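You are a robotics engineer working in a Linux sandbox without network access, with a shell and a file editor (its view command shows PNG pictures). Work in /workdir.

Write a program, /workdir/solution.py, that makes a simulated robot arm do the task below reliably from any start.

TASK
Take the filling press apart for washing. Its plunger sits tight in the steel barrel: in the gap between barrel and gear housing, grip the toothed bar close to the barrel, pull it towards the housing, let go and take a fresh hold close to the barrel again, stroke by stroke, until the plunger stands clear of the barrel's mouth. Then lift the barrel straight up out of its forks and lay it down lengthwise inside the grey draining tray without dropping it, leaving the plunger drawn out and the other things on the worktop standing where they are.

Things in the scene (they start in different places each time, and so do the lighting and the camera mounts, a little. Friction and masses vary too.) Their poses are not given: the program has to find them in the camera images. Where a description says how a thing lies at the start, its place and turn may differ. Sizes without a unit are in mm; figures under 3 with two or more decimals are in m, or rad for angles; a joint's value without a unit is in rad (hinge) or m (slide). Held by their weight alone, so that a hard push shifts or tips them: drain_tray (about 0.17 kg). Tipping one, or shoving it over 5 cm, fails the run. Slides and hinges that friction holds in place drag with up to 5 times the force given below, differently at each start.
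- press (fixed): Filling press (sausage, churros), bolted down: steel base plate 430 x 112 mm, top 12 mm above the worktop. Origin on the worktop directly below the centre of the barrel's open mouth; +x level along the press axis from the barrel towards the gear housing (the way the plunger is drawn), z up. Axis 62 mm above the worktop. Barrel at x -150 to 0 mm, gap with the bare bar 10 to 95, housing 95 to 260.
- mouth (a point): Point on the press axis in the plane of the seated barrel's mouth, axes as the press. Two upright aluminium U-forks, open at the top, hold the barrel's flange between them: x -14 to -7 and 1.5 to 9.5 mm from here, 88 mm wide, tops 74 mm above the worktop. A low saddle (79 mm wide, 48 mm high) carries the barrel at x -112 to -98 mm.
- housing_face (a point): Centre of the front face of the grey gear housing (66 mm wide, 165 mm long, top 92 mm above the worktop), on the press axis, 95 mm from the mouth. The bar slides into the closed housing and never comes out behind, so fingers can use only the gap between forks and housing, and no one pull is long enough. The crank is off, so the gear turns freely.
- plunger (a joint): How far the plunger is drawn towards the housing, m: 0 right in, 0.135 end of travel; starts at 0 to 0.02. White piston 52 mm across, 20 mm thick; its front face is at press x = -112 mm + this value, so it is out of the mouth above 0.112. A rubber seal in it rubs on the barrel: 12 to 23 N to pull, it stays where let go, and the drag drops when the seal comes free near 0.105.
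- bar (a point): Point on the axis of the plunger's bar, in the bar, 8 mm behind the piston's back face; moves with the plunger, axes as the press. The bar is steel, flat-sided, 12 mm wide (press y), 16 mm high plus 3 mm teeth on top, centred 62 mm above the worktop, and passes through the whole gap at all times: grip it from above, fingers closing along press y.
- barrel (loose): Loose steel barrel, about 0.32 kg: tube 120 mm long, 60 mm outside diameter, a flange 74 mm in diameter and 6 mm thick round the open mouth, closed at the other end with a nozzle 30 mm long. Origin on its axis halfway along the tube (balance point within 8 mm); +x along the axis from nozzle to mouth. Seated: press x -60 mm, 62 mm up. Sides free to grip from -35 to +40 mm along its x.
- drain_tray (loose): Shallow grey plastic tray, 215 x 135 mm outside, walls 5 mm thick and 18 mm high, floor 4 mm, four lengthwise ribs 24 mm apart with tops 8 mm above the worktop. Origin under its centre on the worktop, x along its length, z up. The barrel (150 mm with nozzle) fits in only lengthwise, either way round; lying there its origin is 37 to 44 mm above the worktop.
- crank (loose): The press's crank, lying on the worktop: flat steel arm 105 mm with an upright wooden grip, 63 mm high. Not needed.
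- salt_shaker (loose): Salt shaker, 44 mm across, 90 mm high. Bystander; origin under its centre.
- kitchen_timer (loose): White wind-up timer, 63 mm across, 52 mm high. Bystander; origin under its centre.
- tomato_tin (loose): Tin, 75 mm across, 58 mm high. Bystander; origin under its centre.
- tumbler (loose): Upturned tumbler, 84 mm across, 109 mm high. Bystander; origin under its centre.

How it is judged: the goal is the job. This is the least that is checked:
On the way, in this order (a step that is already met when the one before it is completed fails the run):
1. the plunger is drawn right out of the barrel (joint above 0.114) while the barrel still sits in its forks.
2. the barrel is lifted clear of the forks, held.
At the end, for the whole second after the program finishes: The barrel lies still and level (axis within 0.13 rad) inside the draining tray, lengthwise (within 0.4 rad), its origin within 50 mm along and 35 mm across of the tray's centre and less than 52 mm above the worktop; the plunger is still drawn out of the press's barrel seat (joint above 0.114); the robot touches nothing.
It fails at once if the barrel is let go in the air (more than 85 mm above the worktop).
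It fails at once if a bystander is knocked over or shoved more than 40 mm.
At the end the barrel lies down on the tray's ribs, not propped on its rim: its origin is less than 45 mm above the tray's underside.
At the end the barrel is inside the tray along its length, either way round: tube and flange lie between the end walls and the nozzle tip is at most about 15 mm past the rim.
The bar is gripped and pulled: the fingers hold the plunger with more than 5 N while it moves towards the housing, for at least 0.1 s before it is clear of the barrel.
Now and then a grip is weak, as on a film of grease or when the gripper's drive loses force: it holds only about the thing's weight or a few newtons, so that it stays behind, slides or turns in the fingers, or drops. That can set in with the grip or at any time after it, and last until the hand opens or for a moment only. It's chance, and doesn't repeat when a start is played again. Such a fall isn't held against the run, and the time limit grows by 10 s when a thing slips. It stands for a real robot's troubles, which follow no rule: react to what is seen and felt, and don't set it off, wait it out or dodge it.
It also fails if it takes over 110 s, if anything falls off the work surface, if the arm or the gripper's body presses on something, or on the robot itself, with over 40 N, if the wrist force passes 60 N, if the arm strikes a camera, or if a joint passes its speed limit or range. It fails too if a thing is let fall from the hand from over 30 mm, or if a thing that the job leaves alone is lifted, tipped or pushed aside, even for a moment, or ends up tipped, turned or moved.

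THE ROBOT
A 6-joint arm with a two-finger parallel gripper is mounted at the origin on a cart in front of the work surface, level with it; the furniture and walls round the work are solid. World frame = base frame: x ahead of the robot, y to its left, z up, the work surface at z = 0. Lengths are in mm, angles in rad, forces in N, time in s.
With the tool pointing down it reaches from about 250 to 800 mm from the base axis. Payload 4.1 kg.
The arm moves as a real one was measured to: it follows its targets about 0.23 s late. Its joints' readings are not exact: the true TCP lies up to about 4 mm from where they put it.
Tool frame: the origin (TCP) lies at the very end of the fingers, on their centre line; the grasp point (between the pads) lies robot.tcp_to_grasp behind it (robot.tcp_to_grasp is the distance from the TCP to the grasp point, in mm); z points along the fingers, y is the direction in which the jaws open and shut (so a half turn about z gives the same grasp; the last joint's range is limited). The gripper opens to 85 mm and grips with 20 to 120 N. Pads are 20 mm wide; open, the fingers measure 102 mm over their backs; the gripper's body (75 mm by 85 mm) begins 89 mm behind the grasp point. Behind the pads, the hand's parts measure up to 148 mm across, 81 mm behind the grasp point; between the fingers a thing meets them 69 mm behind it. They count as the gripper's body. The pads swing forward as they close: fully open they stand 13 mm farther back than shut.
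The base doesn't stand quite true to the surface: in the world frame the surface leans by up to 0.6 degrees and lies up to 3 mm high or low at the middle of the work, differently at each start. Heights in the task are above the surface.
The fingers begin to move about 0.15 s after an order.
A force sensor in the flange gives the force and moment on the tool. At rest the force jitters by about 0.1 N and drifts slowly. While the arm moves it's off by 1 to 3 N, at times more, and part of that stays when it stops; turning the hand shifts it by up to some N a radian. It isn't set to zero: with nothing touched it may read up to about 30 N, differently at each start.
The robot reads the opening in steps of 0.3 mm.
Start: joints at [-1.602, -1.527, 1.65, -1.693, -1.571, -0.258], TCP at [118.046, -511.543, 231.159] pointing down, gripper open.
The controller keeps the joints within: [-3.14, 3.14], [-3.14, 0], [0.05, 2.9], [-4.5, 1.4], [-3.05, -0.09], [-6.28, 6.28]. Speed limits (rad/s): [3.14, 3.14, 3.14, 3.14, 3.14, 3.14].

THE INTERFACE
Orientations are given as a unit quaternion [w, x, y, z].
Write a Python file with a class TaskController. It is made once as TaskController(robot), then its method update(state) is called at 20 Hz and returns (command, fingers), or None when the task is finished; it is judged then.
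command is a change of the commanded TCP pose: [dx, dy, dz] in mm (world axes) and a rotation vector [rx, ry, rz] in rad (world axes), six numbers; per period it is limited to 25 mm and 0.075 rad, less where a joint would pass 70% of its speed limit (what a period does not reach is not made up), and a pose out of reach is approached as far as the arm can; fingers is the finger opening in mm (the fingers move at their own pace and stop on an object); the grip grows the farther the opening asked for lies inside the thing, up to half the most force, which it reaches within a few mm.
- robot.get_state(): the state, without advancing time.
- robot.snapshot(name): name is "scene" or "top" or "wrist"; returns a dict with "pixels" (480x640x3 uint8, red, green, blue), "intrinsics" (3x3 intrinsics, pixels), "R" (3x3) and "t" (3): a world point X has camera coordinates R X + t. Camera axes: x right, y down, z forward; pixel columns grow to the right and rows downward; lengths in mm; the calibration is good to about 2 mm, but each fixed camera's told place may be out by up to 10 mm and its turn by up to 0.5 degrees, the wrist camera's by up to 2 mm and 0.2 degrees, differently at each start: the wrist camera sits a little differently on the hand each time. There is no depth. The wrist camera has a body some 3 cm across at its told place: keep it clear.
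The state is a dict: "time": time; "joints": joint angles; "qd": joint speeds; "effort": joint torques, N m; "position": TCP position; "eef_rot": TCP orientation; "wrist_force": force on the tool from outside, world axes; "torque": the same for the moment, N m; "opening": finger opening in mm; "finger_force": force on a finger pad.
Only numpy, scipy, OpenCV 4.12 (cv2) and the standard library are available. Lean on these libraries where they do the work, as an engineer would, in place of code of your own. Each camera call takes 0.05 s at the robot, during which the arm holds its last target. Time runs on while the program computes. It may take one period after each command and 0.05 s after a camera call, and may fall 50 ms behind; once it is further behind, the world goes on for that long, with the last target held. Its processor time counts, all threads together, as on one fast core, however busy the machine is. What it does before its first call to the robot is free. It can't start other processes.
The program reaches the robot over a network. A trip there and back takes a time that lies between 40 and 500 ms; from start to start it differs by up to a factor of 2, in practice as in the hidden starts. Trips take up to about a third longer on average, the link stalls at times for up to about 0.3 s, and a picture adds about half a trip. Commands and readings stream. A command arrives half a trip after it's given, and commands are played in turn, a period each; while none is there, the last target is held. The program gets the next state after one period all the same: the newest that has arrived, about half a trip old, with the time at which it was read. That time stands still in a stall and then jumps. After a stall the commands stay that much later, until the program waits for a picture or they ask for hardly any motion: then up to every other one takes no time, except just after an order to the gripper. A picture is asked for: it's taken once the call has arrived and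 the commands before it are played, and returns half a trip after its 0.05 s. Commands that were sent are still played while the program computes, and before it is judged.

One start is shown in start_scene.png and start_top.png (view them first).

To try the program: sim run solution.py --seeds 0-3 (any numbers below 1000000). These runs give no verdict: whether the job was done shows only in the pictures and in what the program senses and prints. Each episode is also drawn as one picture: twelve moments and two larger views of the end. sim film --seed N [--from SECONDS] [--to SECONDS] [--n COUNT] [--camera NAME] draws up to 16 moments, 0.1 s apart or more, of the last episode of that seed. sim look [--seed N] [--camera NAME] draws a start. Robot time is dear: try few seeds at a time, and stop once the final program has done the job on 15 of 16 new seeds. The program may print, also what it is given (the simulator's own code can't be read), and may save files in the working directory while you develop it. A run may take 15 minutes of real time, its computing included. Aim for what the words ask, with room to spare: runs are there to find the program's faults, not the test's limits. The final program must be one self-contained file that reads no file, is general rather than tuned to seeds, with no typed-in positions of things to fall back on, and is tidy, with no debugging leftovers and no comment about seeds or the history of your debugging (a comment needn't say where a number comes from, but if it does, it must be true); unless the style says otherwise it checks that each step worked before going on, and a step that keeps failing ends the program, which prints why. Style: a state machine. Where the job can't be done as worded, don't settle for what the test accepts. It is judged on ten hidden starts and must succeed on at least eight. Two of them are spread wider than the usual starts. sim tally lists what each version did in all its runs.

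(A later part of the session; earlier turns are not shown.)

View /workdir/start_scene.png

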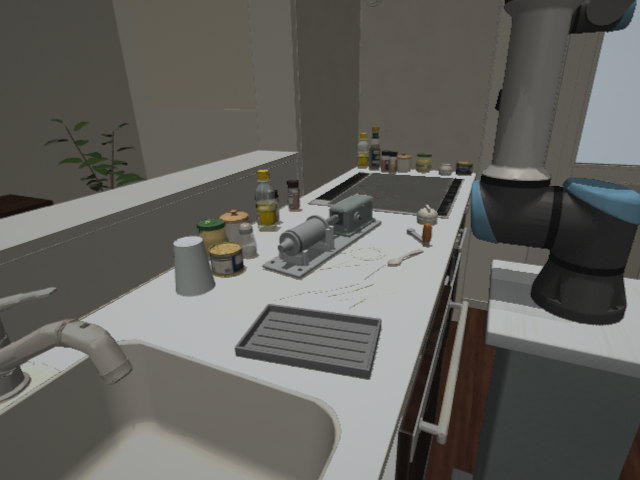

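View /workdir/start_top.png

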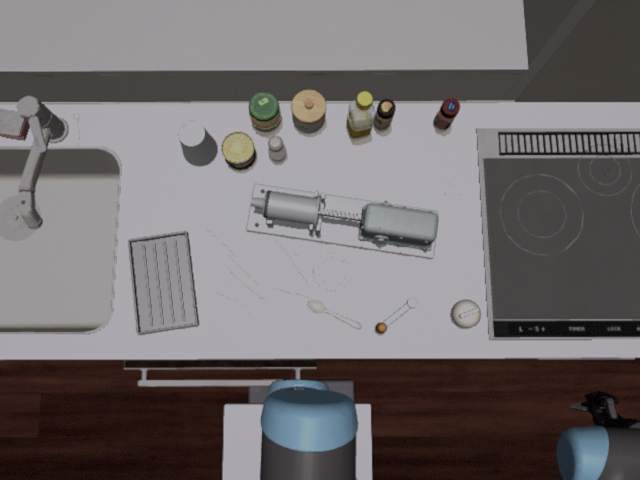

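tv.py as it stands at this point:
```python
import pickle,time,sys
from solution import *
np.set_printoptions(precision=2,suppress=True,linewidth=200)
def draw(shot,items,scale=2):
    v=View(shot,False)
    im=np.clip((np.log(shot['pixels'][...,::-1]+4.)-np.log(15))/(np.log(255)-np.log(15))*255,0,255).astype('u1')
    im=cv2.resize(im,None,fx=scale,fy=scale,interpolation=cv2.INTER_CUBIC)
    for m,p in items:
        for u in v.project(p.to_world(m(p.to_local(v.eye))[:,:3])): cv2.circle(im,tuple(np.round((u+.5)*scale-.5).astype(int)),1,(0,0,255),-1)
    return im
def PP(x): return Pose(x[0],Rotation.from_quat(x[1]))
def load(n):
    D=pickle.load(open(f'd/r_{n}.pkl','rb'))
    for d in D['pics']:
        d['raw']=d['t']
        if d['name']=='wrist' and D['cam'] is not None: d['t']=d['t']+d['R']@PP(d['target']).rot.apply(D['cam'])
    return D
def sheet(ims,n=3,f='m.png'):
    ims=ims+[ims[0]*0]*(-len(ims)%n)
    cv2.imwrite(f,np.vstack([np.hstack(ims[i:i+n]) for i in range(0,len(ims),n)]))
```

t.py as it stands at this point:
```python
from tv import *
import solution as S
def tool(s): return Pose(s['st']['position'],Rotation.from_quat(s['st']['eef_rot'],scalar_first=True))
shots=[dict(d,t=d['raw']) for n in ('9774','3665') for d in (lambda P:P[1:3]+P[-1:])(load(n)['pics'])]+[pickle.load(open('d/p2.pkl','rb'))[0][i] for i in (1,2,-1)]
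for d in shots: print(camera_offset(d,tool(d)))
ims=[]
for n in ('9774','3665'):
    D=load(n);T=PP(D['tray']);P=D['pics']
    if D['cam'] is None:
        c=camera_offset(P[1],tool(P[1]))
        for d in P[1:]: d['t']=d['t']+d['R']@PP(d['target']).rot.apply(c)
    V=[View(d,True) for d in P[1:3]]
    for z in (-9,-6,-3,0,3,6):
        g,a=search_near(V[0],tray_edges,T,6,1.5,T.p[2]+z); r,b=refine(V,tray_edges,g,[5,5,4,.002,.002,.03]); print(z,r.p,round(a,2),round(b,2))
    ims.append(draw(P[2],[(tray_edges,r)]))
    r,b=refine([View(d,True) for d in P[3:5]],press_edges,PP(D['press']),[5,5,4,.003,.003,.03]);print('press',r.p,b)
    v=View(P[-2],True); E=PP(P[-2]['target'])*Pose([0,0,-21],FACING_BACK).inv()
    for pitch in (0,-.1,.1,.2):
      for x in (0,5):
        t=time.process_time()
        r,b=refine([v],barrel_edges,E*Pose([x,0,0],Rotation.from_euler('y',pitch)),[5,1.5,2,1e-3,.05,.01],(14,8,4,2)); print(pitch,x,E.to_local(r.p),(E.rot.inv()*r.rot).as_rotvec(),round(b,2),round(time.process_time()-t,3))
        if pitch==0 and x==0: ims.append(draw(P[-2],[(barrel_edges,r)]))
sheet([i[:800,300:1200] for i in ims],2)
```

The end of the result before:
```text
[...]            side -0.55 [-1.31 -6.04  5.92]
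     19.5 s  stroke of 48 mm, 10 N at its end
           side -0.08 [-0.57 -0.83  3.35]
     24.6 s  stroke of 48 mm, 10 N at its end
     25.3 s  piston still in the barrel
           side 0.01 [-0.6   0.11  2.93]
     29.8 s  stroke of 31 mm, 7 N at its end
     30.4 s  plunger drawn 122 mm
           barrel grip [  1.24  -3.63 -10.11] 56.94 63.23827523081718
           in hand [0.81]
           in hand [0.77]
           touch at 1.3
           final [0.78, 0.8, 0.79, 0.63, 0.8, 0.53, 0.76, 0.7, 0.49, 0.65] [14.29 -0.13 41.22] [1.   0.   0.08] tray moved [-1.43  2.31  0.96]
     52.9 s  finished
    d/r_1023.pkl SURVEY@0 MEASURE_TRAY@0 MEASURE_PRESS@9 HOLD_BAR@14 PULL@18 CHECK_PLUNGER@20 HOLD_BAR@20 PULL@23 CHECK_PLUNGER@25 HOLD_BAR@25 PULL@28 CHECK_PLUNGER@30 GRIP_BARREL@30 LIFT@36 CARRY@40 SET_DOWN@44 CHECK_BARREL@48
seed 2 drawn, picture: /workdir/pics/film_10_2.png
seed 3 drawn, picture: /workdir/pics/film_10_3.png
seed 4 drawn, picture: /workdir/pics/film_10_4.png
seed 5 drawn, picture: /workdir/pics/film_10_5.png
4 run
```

```bash
cd /workdir; cat > t.py <<'E'
from tv import *
np.set_printoptions(precision=0,linewidth=250)
ims=[]
xs=np.arange(-2,44,1.);print(xs)
for n in ('9774','3665','8657','7240','5992','1023'):
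    D=load(n);press=PP(D['press'])
    for d in D['pics']:
        if d['step']!='CHECK_PLUNGER':continue
        v=View(d);a=np.linspace(-.6,.6,15);r=26
        pts=np.stack(np.broadcast_arrays(xs[:,None],r*np.sin(a),62+r*np.cos(a)),-1)
        print(n,read_draw(v,press,46),(np.exp(np.median(v.sample(v.log,v.project(press.to_world(pts.reshape(-1,3)))).reshape(len(xs),-1),1))-8).astype(int))
        ims.append(cv2.resize(d['pixels'][50:300,240:540,::-1],None,fx=1.6,fy=1.6))
sheet(ims,4)
np.set_printoptions(precision=1)
for st,c,f,s in load('8657')['log'][::2]:
    if 37.5<st['time']<40.5 or 42.5<st['time']<44.5: print(round(st['time'],2),f,round(st['opening'],1),round(st['finger_force'],1),st['wrist_force'])
E
python3 t.py
```

View /workdir/m.png

```text
[-2. -1.  0.  1.  2.  3.  4.  5.  6.  7.  8.  9. 10. 11. 12. 13. 14. 15. 16. 17. 18. 19. 20. 21. 22. 23. 24. 25. 26. 27. 28. 29. 30. 31. 32. 33. 34. 35. 36. 37. 38. 39. 40. 41. 42. 43.]
9774 102.5 [150 149 148 102  19  11  19  20  67 187 193 193 137 132  59  86 136 135 133 134 147 148 116 149 147 147 148 146 147 147 147 147 147 145 147 146 148 148 146 148 145 147 148 146 147 147]
9774 126.5 [152 150 148 147 123  73  58  58  70 124  94  93  94  93  93  93  92 140 189 193 195 194 193 178  13  20  20  20  20  20  21  21  94 191 192 185 132 141 143 130 100  78  60  57  58  57]
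3665 None [159 161 155 112  48  49  49  72 195 204 205 174 169 145 146 145 145 143 137 142 143 126  91  82  75  81  78  75  79  73  77  77  72  77  74  75  76  72  76  76  74  75  72  73  76  73]
3665 131.5 [158 159 160 143 157 191 153  79  79  79  78  78  78  77  77  77  76  75  76  76  75  75  83 101 104 104 103 102 100  35  27  27  27  27  27  27  26  61  99  99  98  84  74  71  70  73]
8657 None [132 129 125 112  58  70  70  65  51  48  47  47  47  46  48  49  50  51  51  51  51  50  51  51  51  51  51  51  52  54  59  73 122 120 121 124 120 122 120 120 127 120 122 123 121 128]
8657 128.25 [134 132 128 126  90  59  47  50  50  50  49  50  49  45  44  44  67  93  92 134 177 177 176 174 172 149   9  12  12  12  12  12  12  14 114 166 167 151  79  50  49  53  51  53  53  53]
7240 None [192 197 200 150 165  30  32  32  32  32  32  32  66 233 239 239 205 195 170 169 170 172 167 189 190 190 127  84  80  69  68  67  68  68  68  68  67  68  68  68  68  68  68  68  68  68]
7240 134.0 [193 196 199 193 163 240 216 180 189 189 189 188 189 189 183  82  67  69  86  86  86  86  86  86  86  96 103 101 100 100  98  82  12  13  13  13  13  13  13  16  91  98  98  95  87  64]
5992 None [179 178 126 185 205 206 113  35  35  35  35  33  33  33  54 191 206 206 169 160 141 139 140 141 143 156 157 154 144 156 145 156 154 104 155 146 155 156  84 155 154 152  89  79  80  83]
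5992 133.0 [175 175 151 154 203 202 151 155 154 154 154 154 153 153 152 119  81  75  69  68  68  68  67  68 175 197 200 200 200 200 142  24  29  29  28  27  28  22  26  93 121 120 105  86  76  71]
1023 None [118 119 121  88  87  91  92  95 109  90  96  97 107 102 116 114 119 119 113 118 116 118 119 114 118 118 116 119 120 116 120 116 120 121 116 120 115 120 120 115 119 117 120 119 115 119]
1023 122.0 [122 123 124 123  85 129 120  87  97  75  75  75  74 153 175 182 182 181 181 135  11  14  14  14  14  14  14  30 151 182 181 151 127 115 112 115 122 124 121 119 125 114 128 122 101 131]
37.56 85.0 85.0 0.0 [-3.6  0.4 -9.5]
37.59 85.0 85.0 0.0 [-2.5 -1.  -9.3]
37.59 85.0 85.0 0.0 [-2.5 -1.  -9.3]
37.84 85.0 85.0 0.0 [-2.6 -0.2 -9.6]
37.95 85.0 85.0 0.0 [-3.7 -0.  -9.6]
38.05 85.0 85.0 0.0 [ -3.    0.3 -10.4]
38.14 85.0 85.0 0.0 [ -3.   -0.  -10.7]
38.27 66.0 85.0 0.0 [ -3.3  -0.2 -10.5]
38.38 60.0 85.0 0.0 [ -3.2   0.  -10.2]
38.49 54.0 85.0 0.0 [ -3.2  -0.5 -10.4]
38.57 44.0 85.0 0.0 [ -3.2  -0.1 -10.4]
38.67 44.0 85.0 0.0 [ -3.1  -0.  -10.3]
38.78 44.0 76.7 0.0 [ -3.1  -0.  -10.5]
38.87 44.0 64.2 0.0 [ -3.2  -0.1 -10.4]
38.95 44.0 56.9 62.5 [-8.7  1.6  1.9]
39.07 44.0 56.9 63.2 [-4.9  1.3 -4.4]
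39.18 85.0 59.0 18.7 [-3.7  0.8 -8.6]
39.28 85.0 59.0 18.7 [-4.1  0.5 -8.8]
39.38 85.0 59.0 18.7 [-3.9  0.4 -8.5]
39.48 85.0 59.0 18.7 [-4.   0.4 -8.7]
39.58 85.0 59.0 20.8 [-4.1  0.3 -8.4]
39.66 85.0 60.3 0.0 [ -3.6   0.  -11.1]
39.76 85.0 74.9 0.0 [ -3.7  -0.  -10.3]
39.88 85.0 85.0 0.0 [ -3.4   0.  -10.5]
39.98 85.0 85.0 0.0 [ -3.3  -0.1 -10.7]
40.08 85.0 85.0 0.0 [ -3.5   0.1 -10.6]
40.19 85.0 85.0 0.0 [ -3.4  -0.  -10.6]
40.27 85.0 85.0 0.0 [ -3.7  -0.  -10.7]
40.33 85.0 85.0 0.0 [ -3.3   0.2 -10.8]
40.46 85.0 85.0 0.0 [ -3.3   0.6 -11.2]
42.58 85.0 85.0 0.0 [-3.1  0.2 -9.5]
42.68 85.0 85.0 0.0 [ -3.1  -0.2 -10.2]
42.75 85.0 85.0 0.0 [ -3.5   0.6 -11.2]
42.83 85.0 85.0 0.0 [ -3.3   0.3 -10.1]
42.98 85.0 85.0 0.0 [ -3.4  -0.2 -10.6]
43.08 85.0 85.0 0.0 [ -3.6   0.2 -10.2]
43.15 85.0 85.0 0.0 [-3.4  0.3 -9.9]
43.29 66.0 85.0 0.0 [ -3.6  -0.3 -10.6]
43.38 60.0 85.0 0.0 [ -3.2  -0.2 -10.6]
43.48 54.0 85.0 0.0 [ -3.    0.1 -10.3]
43.58 44.0 85.0 0.0 [ -2.9   0.1 -10.3]
43.69 44.0 85.0 0.0 [ -3.2   0.3 -10.2]
43.77 44.0 77.7 0.0 [ -2.9   0.2 -10.3]
43.8 44.0 74.1 0.0 [ -3.    0.2 -10.4]
43.98 44.0 56.9 62.5 [-8.7  1.2  1.1]
44.08 44.0 56.9 62.5 [-8.5  1.4  1. ]
44.19 44.0 56.9 62.5 [-8.7  1.4  1.2]
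44.28 44.0 56.9 62.5 [-8.6  1.4  1.1]
44.38 44.0 56.9 62.5 [-8.5  1.4  0.9]
44.49 44.0 56.9 62.5 [-8.4  1.4  1. ]
```

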